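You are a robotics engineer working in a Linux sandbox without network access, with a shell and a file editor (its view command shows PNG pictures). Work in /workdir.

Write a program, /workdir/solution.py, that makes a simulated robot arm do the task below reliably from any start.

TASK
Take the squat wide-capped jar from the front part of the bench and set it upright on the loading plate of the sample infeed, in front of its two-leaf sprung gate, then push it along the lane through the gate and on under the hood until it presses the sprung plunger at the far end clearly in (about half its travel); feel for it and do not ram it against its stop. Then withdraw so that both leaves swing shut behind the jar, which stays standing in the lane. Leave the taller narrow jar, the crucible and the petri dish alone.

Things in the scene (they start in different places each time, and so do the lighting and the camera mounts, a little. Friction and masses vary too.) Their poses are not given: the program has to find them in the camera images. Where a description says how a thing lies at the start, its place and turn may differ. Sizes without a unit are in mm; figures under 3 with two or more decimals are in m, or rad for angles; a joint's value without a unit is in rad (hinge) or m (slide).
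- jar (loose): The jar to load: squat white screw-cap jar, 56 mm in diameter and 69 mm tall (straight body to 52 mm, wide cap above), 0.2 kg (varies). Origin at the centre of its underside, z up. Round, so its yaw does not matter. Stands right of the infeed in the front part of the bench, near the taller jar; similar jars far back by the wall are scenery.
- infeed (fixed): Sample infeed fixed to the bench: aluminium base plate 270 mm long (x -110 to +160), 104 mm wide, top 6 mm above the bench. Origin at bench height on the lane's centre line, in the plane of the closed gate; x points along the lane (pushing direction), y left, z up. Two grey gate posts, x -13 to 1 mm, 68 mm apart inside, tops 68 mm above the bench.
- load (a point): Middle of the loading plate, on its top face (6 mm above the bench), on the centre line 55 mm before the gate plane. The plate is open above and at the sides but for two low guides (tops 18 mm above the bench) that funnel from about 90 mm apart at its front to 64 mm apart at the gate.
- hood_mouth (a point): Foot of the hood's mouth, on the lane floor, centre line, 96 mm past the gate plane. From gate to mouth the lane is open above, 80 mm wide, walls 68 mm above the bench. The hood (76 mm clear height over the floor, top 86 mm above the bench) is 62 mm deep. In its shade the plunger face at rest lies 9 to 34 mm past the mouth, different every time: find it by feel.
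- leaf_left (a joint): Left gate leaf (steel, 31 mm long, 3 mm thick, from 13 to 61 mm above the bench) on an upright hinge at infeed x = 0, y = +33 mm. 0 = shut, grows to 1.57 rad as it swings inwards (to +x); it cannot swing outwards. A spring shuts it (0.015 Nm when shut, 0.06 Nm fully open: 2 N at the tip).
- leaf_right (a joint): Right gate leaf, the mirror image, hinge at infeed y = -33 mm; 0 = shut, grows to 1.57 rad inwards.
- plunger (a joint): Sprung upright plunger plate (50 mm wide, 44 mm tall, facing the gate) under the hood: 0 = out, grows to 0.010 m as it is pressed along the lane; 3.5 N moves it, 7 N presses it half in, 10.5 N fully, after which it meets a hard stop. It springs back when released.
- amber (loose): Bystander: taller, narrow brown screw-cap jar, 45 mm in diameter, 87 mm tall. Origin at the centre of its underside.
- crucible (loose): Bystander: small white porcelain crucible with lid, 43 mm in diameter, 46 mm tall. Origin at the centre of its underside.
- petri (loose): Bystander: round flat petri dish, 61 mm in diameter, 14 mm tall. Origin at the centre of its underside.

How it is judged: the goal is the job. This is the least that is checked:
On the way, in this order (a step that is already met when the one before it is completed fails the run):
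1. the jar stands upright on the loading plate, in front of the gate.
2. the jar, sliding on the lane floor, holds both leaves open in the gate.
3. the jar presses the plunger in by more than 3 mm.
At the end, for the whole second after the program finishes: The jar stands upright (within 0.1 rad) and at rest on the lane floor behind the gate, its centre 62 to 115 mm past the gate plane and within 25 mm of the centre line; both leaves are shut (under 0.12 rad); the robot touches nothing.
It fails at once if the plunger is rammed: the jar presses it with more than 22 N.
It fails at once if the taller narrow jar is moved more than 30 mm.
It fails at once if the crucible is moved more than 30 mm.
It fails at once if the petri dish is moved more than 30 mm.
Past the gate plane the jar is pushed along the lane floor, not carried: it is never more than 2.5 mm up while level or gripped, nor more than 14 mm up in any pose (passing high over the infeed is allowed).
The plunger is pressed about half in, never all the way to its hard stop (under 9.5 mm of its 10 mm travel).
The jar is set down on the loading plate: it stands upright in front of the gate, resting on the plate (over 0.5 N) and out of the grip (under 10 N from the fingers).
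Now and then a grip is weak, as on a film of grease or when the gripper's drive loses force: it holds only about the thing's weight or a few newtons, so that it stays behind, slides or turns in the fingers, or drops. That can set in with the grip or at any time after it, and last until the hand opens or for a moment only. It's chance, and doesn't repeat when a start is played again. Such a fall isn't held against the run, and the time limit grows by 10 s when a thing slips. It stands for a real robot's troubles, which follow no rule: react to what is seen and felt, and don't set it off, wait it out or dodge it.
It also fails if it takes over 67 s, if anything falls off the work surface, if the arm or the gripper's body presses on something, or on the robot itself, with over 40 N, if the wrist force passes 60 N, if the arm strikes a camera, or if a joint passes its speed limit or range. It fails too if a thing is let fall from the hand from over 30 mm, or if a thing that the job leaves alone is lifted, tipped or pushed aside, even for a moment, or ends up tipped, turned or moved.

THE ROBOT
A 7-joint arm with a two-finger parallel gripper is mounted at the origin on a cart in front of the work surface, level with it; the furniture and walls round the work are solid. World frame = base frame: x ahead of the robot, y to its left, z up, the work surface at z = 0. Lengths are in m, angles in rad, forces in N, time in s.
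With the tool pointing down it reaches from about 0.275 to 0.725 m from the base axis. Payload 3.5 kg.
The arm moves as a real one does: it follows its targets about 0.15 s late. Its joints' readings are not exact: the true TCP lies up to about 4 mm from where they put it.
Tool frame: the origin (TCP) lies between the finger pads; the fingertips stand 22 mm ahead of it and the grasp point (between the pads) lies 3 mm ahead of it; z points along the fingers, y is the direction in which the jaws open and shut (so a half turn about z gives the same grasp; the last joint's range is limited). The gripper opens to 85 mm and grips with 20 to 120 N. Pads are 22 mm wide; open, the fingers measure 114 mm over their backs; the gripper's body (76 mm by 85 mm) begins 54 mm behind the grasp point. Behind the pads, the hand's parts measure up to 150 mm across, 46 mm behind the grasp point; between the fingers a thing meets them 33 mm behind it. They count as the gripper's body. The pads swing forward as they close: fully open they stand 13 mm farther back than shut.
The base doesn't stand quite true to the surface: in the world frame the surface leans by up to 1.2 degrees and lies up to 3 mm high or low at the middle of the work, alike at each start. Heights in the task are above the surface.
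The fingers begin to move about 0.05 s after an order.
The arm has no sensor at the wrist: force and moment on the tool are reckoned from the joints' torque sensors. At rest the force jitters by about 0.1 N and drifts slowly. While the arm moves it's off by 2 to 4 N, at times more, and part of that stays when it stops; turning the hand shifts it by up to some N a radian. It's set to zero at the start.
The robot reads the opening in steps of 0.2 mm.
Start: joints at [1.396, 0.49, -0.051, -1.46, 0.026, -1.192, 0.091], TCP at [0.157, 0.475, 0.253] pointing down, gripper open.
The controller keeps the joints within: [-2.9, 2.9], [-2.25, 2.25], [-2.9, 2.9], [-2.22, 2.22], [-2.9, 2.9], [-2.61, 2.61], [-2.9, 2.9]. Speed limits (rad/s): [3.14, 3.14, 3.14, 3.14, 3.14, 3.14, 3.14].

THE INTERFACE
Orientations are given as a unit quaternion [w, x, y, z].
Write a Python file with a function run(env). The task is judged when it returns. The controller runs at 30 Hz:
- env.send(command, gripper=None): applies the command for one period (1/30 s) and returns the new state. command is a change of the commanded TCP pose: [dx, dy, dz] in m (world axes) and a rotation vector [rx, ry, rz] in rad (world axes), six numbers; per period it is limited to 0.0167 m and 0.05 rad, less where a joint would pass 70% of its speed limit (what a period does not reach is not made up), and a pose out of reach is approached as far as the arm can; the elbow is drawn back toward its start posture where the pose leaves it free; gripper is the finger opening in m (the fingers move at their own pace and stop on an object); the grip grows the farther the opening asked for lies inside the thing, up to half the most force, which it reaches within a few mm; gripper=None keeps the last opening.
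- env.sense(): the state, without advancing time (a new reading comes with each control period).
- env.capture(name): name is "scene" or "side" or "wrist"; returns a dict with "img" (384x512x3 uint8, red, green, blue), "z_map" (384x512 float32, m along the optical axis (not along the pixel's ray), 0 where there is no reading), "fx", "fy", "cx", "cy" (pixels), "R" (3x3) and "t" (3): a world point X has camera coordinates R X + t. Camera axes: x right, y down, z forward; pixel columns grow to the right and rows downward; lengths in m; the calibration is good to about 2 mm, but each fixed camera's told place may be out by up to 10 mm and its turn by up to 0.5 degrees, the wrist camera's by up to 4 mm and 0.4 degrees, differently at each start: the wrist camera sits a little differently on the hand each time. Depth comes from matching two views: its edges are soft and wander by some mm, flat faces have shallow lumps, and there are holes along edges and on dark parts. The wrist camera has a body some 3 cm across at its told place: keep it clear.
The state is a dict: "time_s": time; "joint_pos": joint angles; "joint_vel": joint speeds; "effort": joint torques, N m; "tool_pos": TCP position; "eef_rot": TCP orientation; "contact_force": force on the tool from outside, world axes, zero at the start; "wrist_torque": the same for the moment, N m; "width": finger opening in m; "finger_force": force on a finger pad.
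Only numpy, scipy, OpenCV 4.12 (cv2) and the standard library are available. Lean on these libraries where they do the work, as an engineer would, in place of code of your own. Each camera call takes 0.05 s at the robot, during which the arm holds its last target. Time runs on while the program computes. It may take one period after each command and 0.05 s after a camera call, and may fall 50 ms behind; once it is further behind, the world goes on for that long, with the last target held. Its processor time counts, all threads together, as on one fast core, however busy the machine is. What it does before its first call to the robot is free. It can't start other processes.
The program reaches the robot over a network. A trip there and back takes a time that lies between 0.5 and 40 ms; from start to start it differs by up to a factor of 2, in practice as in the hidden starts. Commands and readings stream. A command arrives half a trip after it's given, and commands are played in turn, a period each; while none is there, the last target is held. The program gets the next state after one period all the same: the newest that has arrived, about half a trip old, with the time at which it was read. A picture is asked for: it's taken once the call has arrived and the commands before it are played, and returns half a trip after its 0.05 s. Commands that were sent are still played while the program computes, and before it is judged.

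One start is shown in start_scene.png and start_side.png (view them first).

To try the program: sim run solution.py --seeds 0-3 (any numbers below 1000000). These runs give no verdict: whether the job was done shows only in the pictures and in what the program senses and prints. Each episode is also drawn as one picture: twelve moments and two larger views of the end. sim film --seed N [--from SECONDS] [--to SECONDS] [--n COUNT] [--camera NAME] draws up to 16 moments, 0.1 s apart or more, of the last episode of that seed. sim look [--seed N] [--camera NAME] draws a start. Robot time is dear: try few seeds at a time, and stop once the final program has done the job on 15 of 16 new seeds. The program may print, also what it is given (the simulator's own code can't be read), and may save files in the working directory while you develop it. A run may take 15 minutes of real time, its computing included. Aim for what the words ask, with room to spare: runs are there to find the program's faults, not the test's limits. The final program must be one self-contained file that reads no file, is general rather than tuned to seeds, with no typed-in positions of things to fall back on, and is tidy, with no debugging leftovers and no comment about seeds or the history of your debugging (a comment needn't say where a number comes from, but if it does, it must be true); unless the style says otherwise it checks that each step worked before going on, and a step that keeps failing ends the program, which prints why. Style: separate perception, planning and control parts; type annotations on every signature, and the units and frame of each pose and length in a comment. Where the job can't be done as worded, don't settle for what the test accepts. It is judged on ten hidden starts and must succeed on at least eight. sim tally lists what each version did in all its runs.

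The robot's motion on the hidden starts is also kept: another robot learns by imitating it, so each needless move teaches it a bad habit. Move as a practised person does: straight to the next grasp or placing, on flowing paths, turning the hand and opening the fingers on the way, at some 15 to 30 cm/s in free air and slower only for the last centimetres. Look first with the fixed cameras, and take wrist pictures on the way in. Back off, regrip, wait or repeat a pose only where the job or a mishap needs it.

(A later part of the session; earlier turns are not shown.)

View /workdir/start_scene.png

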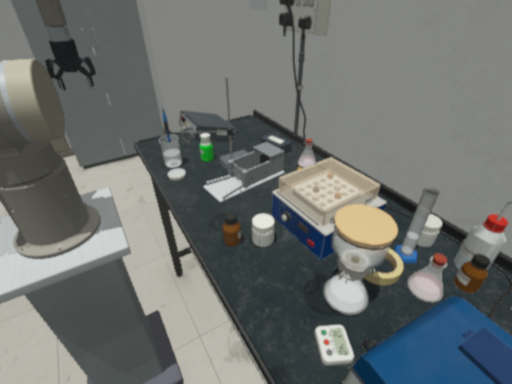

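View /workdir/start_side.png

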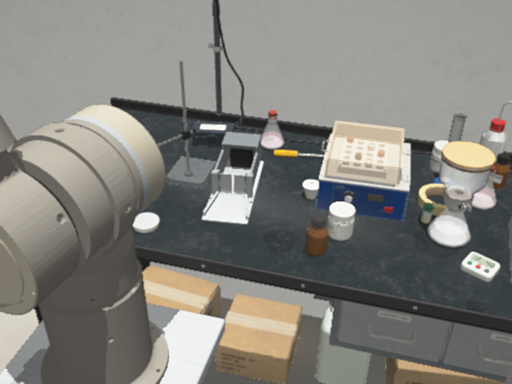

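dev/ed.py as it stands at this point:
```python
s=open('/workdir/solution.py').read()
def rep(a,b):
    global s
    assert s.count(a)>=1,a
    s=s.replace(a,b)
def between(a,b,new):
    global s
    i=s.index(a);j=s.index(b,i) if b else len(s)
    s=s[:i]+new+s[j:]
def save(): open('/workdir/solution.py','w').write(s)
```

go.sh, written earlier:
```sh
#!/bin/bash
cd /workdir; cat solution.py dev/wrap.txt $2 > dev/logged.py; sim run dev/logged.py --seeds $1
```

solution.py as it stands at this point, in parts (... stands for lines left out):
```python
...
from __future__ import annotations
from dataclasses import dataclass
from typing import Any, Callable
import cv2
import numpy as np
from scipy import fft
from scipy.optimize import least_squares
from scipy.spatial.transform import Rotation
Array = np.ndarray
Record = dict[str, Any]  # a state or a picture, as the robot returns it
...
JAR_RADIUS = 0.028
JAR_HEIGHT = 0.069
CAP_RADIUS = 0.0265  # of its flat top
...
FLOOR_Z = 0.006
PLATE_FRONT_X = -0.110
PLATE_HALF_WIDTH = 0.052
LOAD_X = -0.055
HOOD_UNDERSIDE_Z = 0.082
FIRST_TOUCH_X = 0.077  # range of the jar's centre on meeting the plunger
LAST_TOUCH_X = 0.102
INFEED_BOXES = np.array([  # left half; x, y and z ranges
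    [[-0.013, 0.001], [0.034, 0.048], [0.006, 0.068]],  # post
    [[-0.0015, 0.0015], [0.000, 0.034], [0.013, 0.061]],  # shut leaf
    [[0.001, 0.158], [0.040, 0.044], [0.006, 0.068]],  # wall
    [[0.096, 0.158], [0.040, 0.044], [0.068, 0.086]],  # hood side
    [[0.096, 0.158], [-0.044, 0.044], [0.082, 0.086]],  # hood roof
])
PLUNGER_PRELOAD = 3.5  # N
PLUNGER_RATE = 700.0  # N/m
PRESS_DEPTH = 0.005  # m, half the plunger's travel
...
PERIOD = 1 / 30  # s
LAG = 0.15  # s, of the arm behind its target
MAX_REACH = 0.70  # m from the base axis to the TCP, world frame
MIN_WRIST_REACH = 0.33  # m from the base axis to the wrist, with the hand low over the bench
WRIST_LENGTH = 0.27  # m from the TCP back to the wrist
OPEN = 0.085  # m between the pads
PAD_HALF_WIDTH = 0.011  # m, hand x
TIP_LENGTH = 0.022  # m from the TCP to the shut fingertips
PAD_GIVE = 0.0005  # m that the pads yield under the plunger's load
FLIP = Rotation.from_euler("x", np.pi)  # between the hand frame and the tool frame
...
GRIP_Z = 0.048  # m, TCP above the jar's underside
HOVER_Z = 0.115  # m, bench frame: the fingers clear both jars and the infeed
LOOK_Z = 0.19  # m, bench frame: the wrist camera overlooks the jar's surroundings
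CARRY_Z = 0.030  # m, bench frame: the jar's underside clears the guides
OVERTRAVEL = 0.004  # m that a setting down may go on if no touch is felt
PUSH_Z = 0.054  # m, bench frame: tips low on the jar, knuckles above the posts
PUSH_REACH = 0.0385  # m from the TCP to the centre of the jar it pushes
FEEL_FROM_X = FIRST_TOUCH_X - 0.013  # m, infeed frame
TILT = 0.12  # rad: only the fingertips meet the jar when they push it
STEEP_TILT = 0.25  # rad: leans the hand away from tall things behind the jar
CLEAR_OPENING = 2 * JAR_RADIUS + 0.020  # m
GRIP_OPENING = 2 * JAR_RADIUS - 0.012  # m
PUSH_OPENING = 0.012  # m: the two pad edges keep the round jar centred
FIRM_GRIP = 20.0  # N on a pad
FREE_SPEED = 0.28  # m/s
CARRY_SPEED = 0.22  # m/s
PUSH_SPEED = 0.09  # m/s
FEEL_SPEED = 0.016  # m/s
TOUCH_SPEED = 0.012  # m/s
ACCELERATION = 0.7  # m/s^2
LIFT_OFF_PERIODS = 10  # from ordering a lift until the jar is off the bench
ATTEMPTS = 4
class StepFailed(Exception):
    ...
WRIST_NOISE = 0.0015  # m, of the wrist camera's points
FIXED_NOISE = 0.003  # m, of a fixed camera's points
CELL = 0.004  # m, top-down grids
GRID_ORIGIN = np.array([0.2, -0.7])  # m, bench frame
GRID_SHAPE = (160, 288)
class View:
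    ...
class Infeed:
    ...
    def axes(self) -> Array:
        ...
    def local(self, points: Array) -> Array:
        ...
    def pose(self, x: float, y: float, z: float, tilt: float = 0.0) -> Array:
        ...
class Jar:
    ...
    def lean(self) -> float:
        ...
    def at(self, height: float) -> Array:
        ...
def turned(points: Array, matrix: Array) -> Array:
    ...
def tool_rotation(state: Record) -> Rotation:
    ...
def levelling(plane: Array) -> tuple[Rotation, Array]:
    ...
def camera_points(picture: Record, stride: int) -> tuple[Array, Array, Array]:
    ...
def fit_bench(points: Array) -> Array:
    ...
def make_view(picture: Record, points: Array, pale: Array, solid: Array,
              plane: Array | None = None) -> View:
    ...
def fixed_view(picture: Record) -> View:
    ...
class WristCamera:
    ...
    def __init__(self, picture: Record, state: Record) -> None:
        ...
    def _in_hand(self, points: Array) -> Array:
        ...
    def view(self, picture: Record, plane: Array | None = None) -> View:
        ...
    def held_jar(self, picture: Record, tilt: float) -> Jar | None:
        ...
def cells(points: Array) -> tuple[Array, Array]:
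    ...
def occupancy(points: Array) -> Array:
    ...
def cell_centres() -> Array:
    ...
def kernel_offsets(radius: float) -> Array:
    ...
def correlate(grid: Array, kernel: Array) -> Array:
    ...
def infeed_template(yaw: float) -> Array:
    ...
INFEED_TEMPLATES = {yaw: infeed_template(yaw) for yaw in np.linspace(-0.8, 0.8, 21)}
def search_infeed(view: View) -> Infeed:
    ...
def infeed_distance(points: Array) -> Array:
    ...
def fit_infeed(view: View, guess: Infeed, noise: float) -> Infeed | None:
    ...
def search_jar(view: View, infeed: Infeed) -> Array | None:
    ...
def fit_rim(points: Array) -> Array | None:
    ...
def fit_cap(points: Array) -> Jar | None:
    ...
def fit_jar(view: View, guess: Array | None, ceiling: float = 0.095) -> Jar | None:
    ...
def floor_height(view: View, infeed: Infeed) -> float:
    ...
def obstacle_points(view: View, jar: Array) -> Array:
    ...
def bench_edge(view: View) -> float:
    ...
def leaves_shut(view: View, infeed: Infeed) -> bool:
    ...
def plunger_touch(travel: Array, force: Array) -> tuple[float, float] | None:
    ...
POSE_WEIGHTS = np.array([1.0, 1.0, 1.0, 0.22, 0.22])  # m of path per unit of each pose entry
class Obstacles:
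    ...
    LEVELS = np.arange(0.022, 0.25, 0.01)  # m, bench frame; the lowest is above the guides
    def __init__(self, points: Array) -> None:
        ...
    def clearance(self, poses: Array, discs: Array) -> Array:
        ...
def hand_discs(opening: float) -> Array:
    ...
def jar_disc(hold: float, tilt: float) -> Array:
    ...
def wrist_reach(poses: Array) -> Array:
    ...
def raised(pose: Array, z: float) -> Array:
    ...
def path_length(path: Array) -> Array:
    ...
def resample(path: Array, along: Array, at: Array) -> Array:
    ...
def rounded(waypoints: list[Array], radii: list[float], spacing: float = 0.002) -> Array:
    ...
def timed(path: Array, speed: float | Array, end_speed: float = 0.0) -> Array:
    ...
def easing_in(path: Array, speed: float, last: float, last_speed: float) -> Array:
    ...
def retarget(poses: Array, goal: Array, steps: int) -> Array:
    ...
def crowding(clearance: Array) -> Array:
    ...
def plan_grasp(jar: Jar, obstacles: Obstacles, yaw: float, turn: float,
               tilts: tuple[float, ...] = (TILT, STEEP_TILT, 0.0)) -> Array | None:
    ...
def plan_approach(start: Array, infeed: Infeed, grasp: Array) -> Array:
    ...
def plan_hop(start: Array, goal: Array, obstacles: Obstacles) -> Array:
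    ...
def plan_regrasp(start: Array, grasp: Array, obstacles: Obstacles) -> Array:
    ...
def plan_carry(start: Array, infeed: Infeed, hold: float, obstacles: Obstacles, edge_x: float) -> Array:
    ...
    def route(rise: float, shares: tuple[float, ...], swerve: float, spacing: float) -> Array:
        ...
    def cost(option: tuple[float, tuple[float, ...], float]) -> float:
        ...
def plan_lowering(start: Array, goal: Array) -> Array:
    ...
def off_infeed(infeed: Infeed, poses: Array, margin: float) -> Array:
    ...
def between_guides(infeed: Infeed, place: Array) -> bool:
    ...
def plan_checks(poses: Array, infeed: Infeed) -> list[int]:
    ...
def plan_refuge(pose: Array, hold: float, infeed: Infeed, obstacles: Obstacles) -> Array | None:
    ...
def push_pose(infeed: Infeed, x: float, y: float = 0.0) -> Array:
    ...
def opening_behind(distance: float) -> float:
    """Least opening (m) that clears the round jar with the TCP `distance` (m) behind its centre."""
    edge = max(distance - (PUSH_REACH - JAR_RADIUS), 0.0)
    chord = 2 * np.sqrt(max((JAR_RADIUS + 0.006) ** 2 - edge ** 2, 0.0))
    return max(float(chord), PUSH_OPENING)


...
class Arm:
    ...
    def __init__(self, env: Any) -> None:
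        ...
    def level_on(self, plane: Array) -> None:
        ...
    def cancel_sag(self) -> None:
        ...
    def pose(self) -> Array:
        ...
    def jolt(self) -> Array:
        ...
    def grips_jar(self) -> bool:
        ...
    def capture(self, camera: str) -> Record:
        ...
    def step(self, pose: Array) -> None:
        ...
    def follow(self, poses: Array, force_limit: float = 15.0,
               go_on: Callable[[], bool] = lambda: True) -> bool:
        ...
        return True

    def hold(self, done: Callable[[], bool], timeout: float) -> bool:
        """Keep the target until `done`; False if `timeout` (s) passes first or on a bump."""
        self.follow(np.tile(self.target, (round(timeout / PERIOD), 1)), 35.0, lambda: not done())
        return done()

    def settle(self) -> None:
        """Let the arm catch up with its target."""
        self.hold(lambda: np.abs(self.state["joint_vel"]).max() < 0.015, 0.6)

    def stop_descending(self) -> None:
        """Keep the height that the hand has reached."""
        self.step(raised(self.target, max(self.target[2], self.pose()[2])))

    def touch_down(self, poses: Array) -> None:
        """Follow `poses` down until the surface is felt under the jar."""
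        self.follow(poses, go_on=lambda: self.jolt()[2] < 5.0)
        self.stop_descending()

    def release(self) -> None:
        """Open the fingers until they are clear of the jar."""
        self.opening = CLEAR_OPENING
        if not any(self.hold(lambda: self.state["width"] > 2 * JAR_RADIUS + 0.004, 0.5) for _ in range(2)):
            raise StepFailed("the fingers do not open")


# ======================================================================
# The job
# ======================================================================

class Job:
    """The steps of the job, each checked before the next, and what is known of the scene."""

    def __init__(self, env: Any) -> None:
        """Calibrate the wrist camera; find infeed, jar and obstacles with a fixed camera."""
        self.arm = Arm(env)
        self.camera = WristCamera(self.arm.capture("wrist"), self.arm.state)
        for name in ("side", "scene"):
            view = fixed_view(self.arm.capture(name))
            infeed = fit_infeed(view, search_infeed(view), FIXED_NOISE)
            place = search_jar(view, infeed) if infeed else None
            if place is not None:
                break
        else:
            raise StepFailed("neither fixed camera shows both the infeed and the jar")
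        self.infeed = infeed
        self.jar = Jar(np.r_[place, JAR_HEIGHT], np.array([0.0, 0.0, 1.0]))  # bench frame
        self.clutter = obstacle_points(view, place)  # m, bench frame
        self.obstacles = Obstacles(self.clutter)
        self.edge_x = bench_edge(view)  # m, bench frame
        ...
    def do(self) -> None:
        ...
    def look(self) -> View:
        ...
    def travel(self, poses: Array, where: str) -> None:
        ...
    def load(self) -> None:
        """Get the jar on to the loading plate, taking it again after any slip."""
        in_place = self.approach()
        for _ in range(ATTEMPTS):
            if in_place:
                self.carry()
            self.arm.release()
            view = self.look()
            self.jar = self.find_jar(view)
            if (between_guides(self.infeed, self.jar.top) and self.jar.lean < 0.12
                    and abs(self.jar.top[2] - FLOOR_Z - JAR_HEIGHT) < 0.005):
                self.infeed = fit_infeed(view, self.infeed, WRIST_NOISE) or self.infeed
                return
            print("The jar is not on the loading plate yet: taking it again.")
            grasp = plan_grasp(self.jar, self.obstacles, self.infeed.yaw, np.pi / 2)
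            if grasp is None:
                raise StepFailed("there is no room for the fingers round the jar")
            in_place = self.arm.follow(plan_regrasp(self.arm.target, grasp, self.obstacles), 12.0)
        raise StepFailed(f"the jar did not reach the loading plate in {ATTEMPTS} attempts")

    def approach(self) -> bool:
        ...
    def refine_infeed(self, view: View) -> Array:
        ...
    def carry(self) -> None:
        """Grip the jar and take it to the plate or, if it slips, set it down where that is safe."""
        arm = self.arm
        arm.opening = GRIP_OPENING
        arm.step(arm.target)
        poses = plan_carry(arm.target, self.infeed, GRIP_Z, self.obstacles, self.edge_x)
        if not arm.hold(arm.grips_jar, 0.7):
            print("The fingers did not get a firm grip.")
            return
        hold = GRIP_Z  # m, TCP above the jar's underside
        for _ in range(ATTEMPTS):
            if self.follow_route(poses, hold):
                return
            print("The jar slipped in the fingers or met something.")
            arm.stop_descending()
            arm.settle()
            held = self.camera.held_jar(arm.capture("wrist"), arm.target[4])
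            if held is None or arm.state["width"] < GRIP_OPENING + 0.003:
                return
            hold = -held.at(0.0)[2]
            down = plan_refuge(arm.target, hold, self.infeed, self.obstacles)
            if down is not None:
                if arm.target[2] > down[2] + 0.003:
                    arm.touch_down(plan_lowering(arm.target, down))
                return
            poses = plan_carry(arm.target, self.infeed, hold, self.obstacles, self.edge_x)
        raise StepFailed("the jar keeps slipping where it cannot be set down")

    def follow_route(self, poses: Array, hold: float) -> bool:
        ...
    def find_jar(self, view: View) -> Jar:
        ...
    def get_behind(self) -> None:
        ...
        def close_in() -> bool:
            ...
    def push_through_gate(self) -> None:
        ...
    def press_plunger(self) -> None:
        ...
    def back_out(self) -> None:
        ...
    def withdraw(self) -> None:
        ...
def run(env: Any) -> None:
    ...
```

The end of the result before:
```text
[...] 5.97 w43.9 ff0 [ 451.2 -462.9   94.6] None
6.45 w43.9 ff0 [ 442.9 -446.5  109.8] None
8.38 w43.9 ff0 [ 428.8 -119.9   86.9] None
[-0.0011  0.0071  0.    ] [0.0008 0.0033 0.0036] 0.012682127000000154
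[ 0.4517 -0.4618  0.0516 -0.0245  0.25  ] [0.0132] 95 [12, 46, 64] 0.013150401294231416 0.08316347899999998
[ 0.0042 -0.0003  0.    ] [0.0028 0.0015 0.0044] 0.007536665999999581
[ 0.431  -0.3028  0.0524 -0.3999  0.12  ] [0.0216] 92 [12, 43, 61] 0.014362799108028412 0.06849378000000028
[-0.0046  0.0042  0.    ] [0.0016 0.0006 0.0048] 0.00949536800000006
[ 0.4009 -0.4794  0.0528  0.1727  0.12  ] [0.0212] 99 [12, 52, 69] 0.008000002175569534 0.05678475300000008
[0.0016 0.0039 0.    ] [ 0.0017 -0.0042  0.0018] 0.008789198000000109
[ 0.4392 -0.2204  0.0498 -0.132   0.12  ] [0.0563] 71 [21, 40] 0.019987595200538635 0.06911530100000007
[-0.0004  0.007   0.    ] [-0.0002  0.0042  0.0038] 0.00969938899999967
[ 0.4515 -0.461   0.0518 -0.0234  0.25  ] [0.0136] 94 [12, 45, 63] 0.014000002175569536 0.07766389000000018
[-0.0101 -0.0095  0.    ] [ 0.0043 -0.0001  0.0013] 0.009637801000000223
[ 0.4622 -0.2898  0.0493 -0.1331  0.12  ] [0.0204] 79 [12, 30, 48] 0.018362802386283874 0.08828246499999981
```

```bash
cd /workdir; dev/go.sh 5-8
```

```text
seed 5: ran (16.54 s, 0.07 s of it while the program computed)
  peaks (forces smoothed over 0.04 s; joint_speed as a share of its limit): {'wrist_N': 26.96, 'joint_speed': 0.39}
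  printed:
    Plunger felt with the jar at 100 mm, pressed 5.5 mm with 10.0 N.
    Done: the jar stands 100 mm past the shut gate, -4 mm off the centre line.
    /workdir/data/r_224060517.pkl end time 15.2333
seed 6: ran (14.67 s, 0.07 s of it while the program computed)
  peaks (forces smoothed over 0.04 s; joint_speed as a share of its limit): {'wrist_N': 18.98, 'joint_speed': 0.23}
  printed:
    Plunger felt with the jar at 82 mm, pressed 5.3 mm with 7.7 N.
    Done: the jar stands 83 mm past the shut gate, +1 mm off the centre line.
    /workdir/data/r_224055884.pkl end time 13.3583
seed 7: ran (14.55 s, 0.06 s of it while the program computed)
  peaks (forces smoothed over 0.04 s; joint_speed as a share of its limit): {'wrist_N': 24.82, 'joint_speed': 0.23}
  printed:
    Plunger felt with the jar at 84 mm, pressed 5.4 mm with 6.6 N.
    Done: the jar stands 85 mm past the shut gate, +2 mm off the centre line.
    /workdir/data/r_224056612.pkl end time 13.2417
seed 8: ran (16.83 s, 0.13 s of it while the program computed)
  peaks (forces smoothed over 0.04 s; joint_speed as a share of its limit): {'wrist_N': 17.19, 'joint_speed': 0.24}
  printed:
    Plunger felt with the jar at 99 mm, pressed 5.2 mm with 7.8 N.
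    Done: the jar stands 99 mm past the shut gate, -1 mm off the centre line.
    /workdir/data/r_224076225.pkl end time 15.525
seed 5 drawn, picture: /workdir/pics/film_17_5.png
seed 6 drawn, picture: /workdir/pics/film_17_6.png
seed 7 drawn, picture: /workdir/pics/film_17_7.png
seed 8 drawn, picture: /workdir/pics/film_17_8.png
4 run
```

```bash
cd /workdir; cat > dev/plot.py <<'E'
import sys,pickle,numpy as np,cv2
rows=[]
for f in sys.argv[1:]:
    log,caps=pickle.load(open(f,'rb'))
    t=np.array([s['time_s'] for s,_,_ in log]);P=np.array([s['tool_pos'] for s,_,_ in log]);F=np.array([s['contact_force'] for s,_,_ in log]);w=np.array([s['width'] for s,_,_ in log]);ff=np.array([s['finger_force'] for s,_,_ in log])
    v=np.r_[0,np.linalg.norm(np.diff(P,axis=0),axis=1)/np.maximum(np.diff(t),1e-3)]
    im=np.full((380,1800,3),255,np.uint8);sx=1800/max(16,t[-1])
    for k in range(40): cv2.line(im,(int(k*sx),0),(int(k*sx),380),(230,230,230));cv2.putText(im,str(k),(int(k*sx),378),0,.4,(0,0,0))
    for y in(170,270,320,370,220): cv2.line(im,(0,y),(1800,y),(200,200,200))
    def pl(y,c): cv2.polylines(im,[np.c_[t*sx,y].astype(np.int32)],0,c,1,cv2.LINE_AA)
    pl(170-v*500,(0,0,0));pl(170-P[:,2]*500,(255,0,0));pl(170-w*1000,(0,160,0))
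    pl(320-F[:,0]*5,(0,0,255));pl(320-F[:,1]*5,(0,160,0));pl(320-F[:,2]*5,(255,0,0));pl(320-np.minimum(ff,20)*5,(200,0,200))
    for n,c,s in caps: cv2.circle(im,(int(s['time_s']*sx),8),4,(0,140,255),-1)
    cv2.putText(im,f,(1500,20),0,.5,(0,0,0));rows.append(im)
cv2.imwrite('pics/p.png',np.vstack(rows))
E
python3 dev/plot.py data/r_224060517.pkl data/r_224055884.pkl data/r_224056612.pkl data/r_224076225.pkl
```

View /workdir/pics/p.png

View /workdir/pics/film_17_5.png

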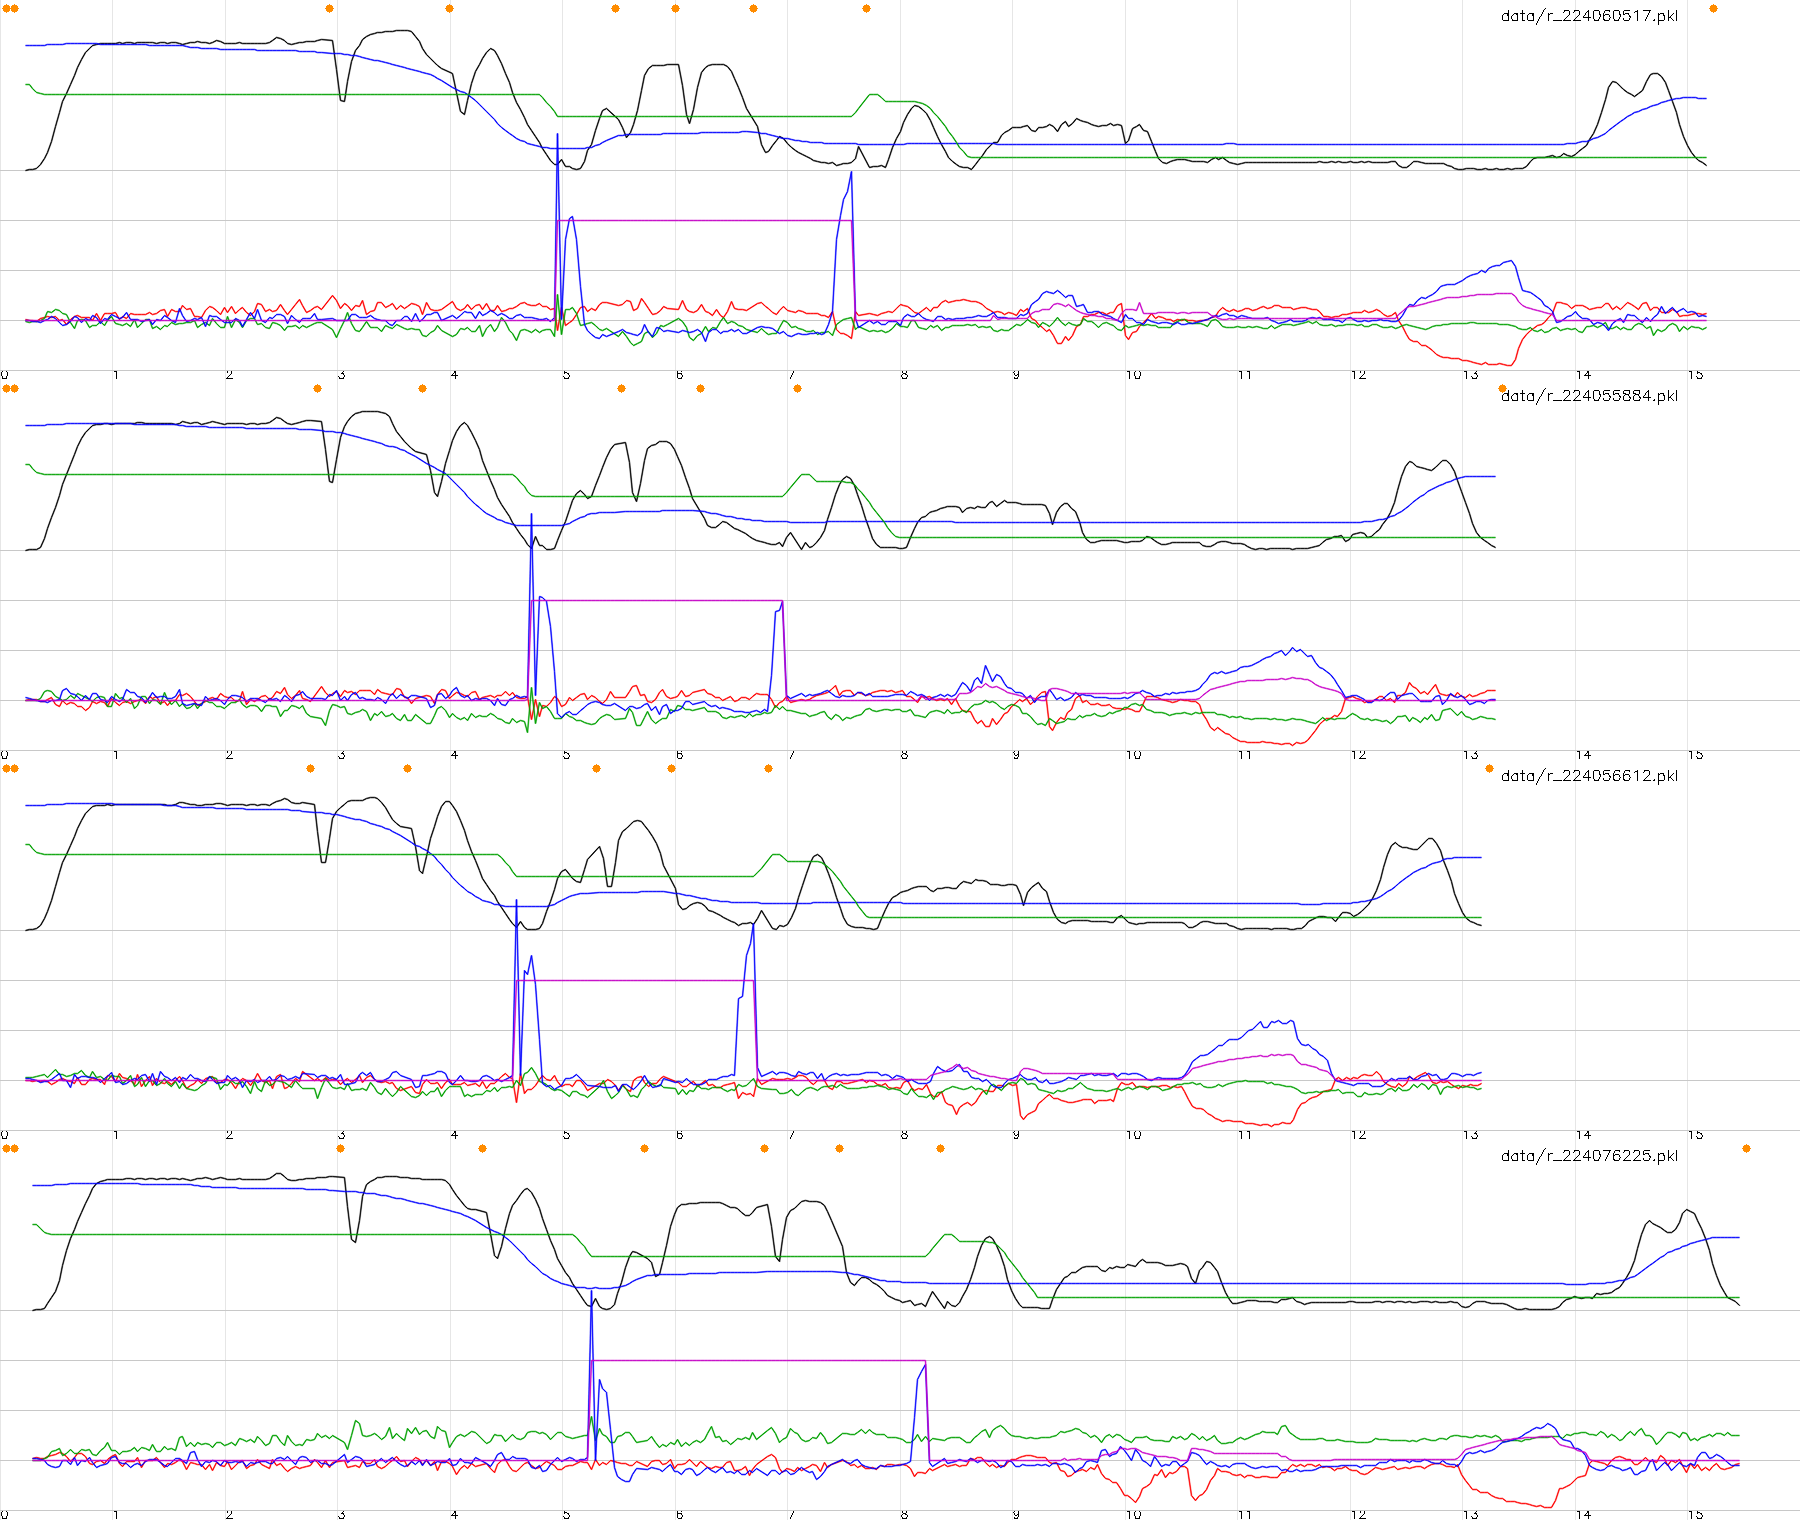

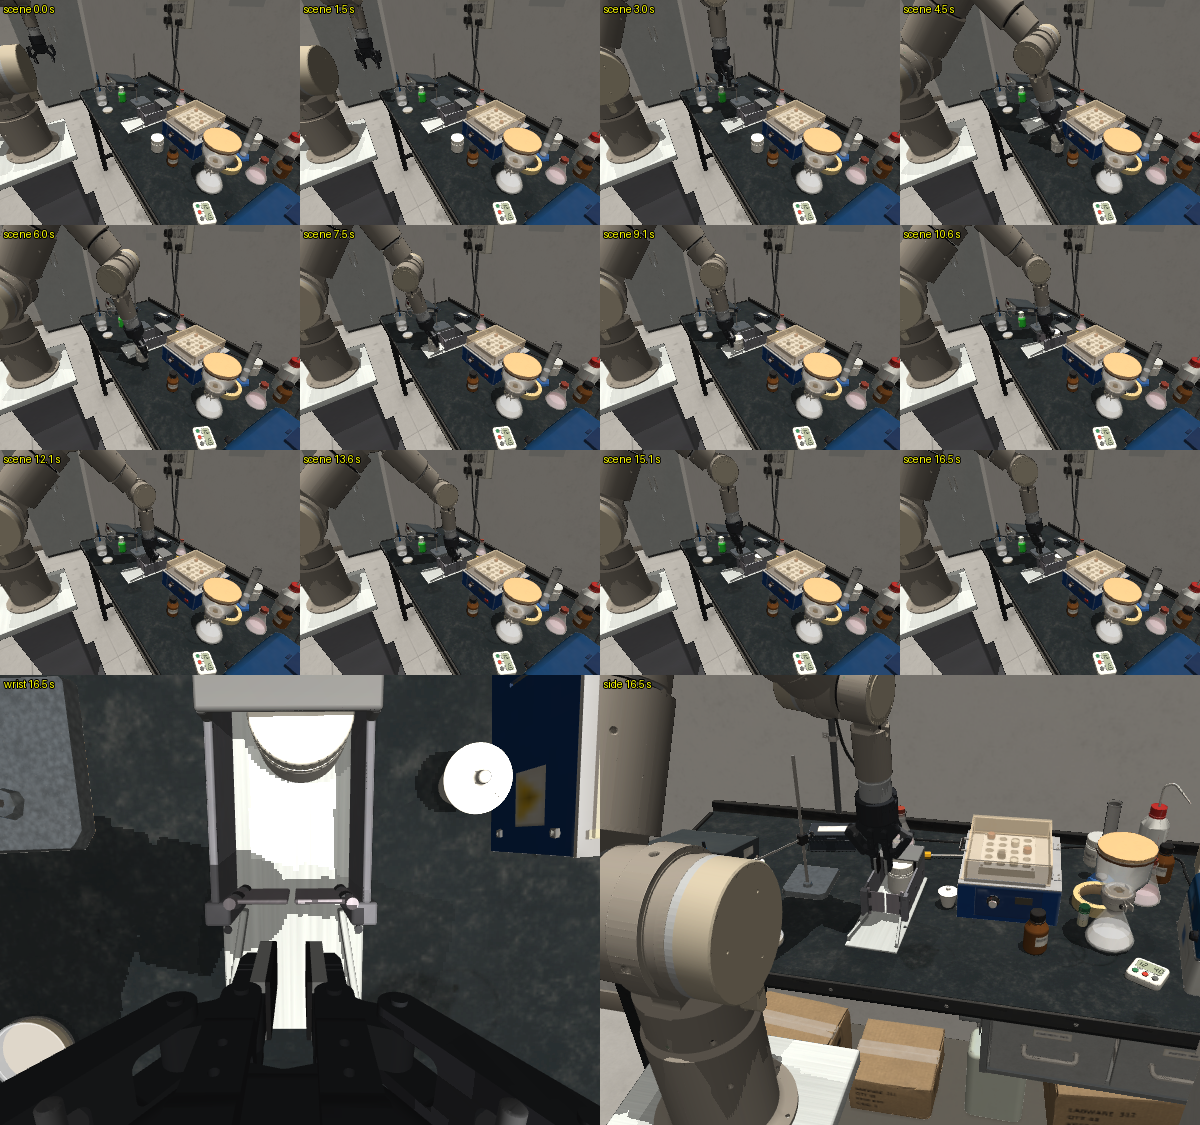

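```bash
cd /workdir; PYTHONPATH=dev python3 - <<'E'
from ed import *
rep("GRIP_OPENING = 2 * JAR_RADIUS - 0.012  # m\n","RELEASE_OPENING = 2 * JAR_RADIUS + 0.012  # m\nGRIP_OPENING = 2 * JAR_RADIUS - 0.012  # m\n")
rep("(JAR_RADIUS + 0.006) ** 2","(RELEASE_OPENING / 2) ** 2")
between('    def settle(self)','# =====','''    def settle(self) -> None:
        """Let the arm catch up with its target."""
        for _ in range(round(0.6 / PERIOD)):
            before = self.state
            self.step(self.target)
            moved = np.linalg.norm(self.state["tool_pos"] - before["tool_pos"])
            if moved < 0.004 * (self.state["time_s"] - before["time_s"]):
                return

    def stop_descending(self) -> None:
        """Stay at the height reached, or just above it to take the load off a surface."""
        self.step(raised(self.target, max(self.target[2], self.pose()[2] + 0.0005)))

    def squeeze(self) -> bool:
        """Close the fingers gently over the last millimetres; whether they grip the jar firmly."""
        def tighten() -> bool:
            """Order a little less than the present opening, until the grip is firm."""
            self.opening = max(min(self.opening, self.state["width"] - 0.0025), GRIP_OPENING)
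            return self.grips_jar()

        firm = self.hold(tighten, 0.8)
        if firm:
            self.opening = GRIP_OPENING
        return firm

    def touch_down(self, poses: Array) -> None:
        """Follow `poses` down until the surface is felt under the jar, and let go."""
        self.follow(poses, go_on=lambda: self.jolt()[2] < 5.0)
        self.opening = RELEASE_OPENING
        self.stop_descending()

    def release(self) -> None:
        """Open the fingers until they are clear of the jar."""
        self.opening = max(self.opening, RELEASE_OPENING)
        if not any(self.hold(lambda: self.state["width"] > 2 * JAR_RADIUS + 0.004, 0.5) for _ in range(2)):
            raise StepFailed("the fingers do not open")


''')
rep('''        arm.opening = GRIP_OPENING
        arm.step(arm.target)
''','''        arm.opening = 2 * JAR_RADIUS + 0.001
        arm.step(arm.target)
''')
rep("if not arm.hold(arm.grips_jar, 0.7):","if not arm.squeeze():")
rep('''            in_place = self.arm.follow(plan_regrasp''','''            self.arm.opening = CLEAR_OPENING
            in_place = self.arm.follow(plan_regrasp''')
rep("            arm.stop_descending()\n            arm.settle()\n","            arm.stop_descending()\n            arm.settle()\n")
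save()
E
cat > dev/hack.txt <<'E'
_S={'n':0,'on':False,'done':False,'k':0}
_init=Job.__init__
def _i(self,env): _init(self,env); _S['job']=self
Job.__init__=_i
def _hack(s,g):
    S=_S
    if S['done'] or g is None: return g
    if S['on'] and g>.06: S['done']=True; S['on']=False; return g
    if abs(g-GRIP_OPENING)<1e-6:
        S['n']+=1
        y=S['job'].infeed.local(s.log[-1][0]['tool_pos'])[1]
        if TRIG(S['n'],y) and not S['on']: S['on']=True; print('inject at',s.log[-1][0]['time_s'],y)
    if S['on']:
        S['k']+=1
        if S['k']>DUR: S['done']=True; S['on']=False; return g
        return WIDE
    return g
_send=_Env.send;_sense=_Env.sense
def _fake(st):
    if _S['on'] or (_S['done'] and _S['k']>DUR and _S.setdefault('t',st['time_s'])>st['time_s']-.2): st=dict(st,finger_force=60.)
    return st
_Env.send=lambda s,c,g=None:_fake(_send(s,c,g));_Env.sense=lambda s:_fake(_sense(s))
E
cat > dev/inj.sh <<'E'
#!/bin/bash
# name seed trigger duration opening
cd /workdir; (cat solution.py dev/wrap.txt; echo "TRIG=lambda n,y:$3; DUR=$4; WIDE=$5"; cat dev/hack.txt) > dev/inj_$1.py; sim run dev/inj_$1.py --seeds $2
E
chmod +x dev/inj.sh
dev/inj.sh a 9 "n>0" 999 0.056; dev/inj.sh b 10 "n>24" 999 0.056; dev/inj.sh d 11 "y>-0.075" 999 0.056
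```

```text
seed 9: ran (20.57 s, 0.05 s of it while the program computed)
  peaks (forces smoothed over 0.04 s; joint_speed as a share of its limit): {'wrist_N': 17.91, 'joint_speed': 0.25}
  printed:
    inject at 5.5917 -0.3779156952810372
    The jar slipped in the fingers or met something.
    The jar is not on the loading plate yet: taking it again.
    Plunger felt with the jar at 94 mm, pressed 4.9 mm with 7.6 N.
    Done: the jar stands 95 mm past the shut gate, -1 mm off the centre line.
    /workdir/data/r_224260982.pkl end time 19.2583
seed 9 drawn, picture: /workdir/pics/film_18_9.png
1 run
seed 10: ran (18.1 s, 0.07 s of it while the program computed)
  peaks (forces smoothed over 0.04 s; joint_speed as a share of its limit): {'wrist_N': 22.06, 'joint_speed': 0.23}
  printed:
    inject at 6.3583 -0.2419939774633894
    The jar slipped in the fingers or met something.
    The jar is not on the loading plate yet: taking it again.
    Plunger felt with the jar at 88 mm, pressed 4.7 mm with 7.8 N.
    Done: the jar stands 91 mm past the shut gate, +1 mm off the centre line.
    /workdir/data/r_224341452.pkl end time 16.7917
seed 10 drawn, picture: /workdir/pics/film_19_10.png
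1 run
seed 11: ran (16.01 s, 0.07 s of it while the program computed)
  peaks (forces smoothed over 0.04 s; joint_speed as a share of its limit): {'wrist_N': 16.3, 'joint_speed': 0.3}
  printed:
    inject at 6.6 -0.07394344992358941
    The jar slipped in the fingers or met something.
    Plunger felt with the jar at 91 mm, pressed 4.7 mm with 7.6 N.
    Done: the jar stands 91 mm past the shut gate, +2 mm off the centre line.
    /workdir/data/r_224418122.pkl end time 14.7
seed 11 drawn, picture: /workdir/pics/film_20_11.png
1 run
```

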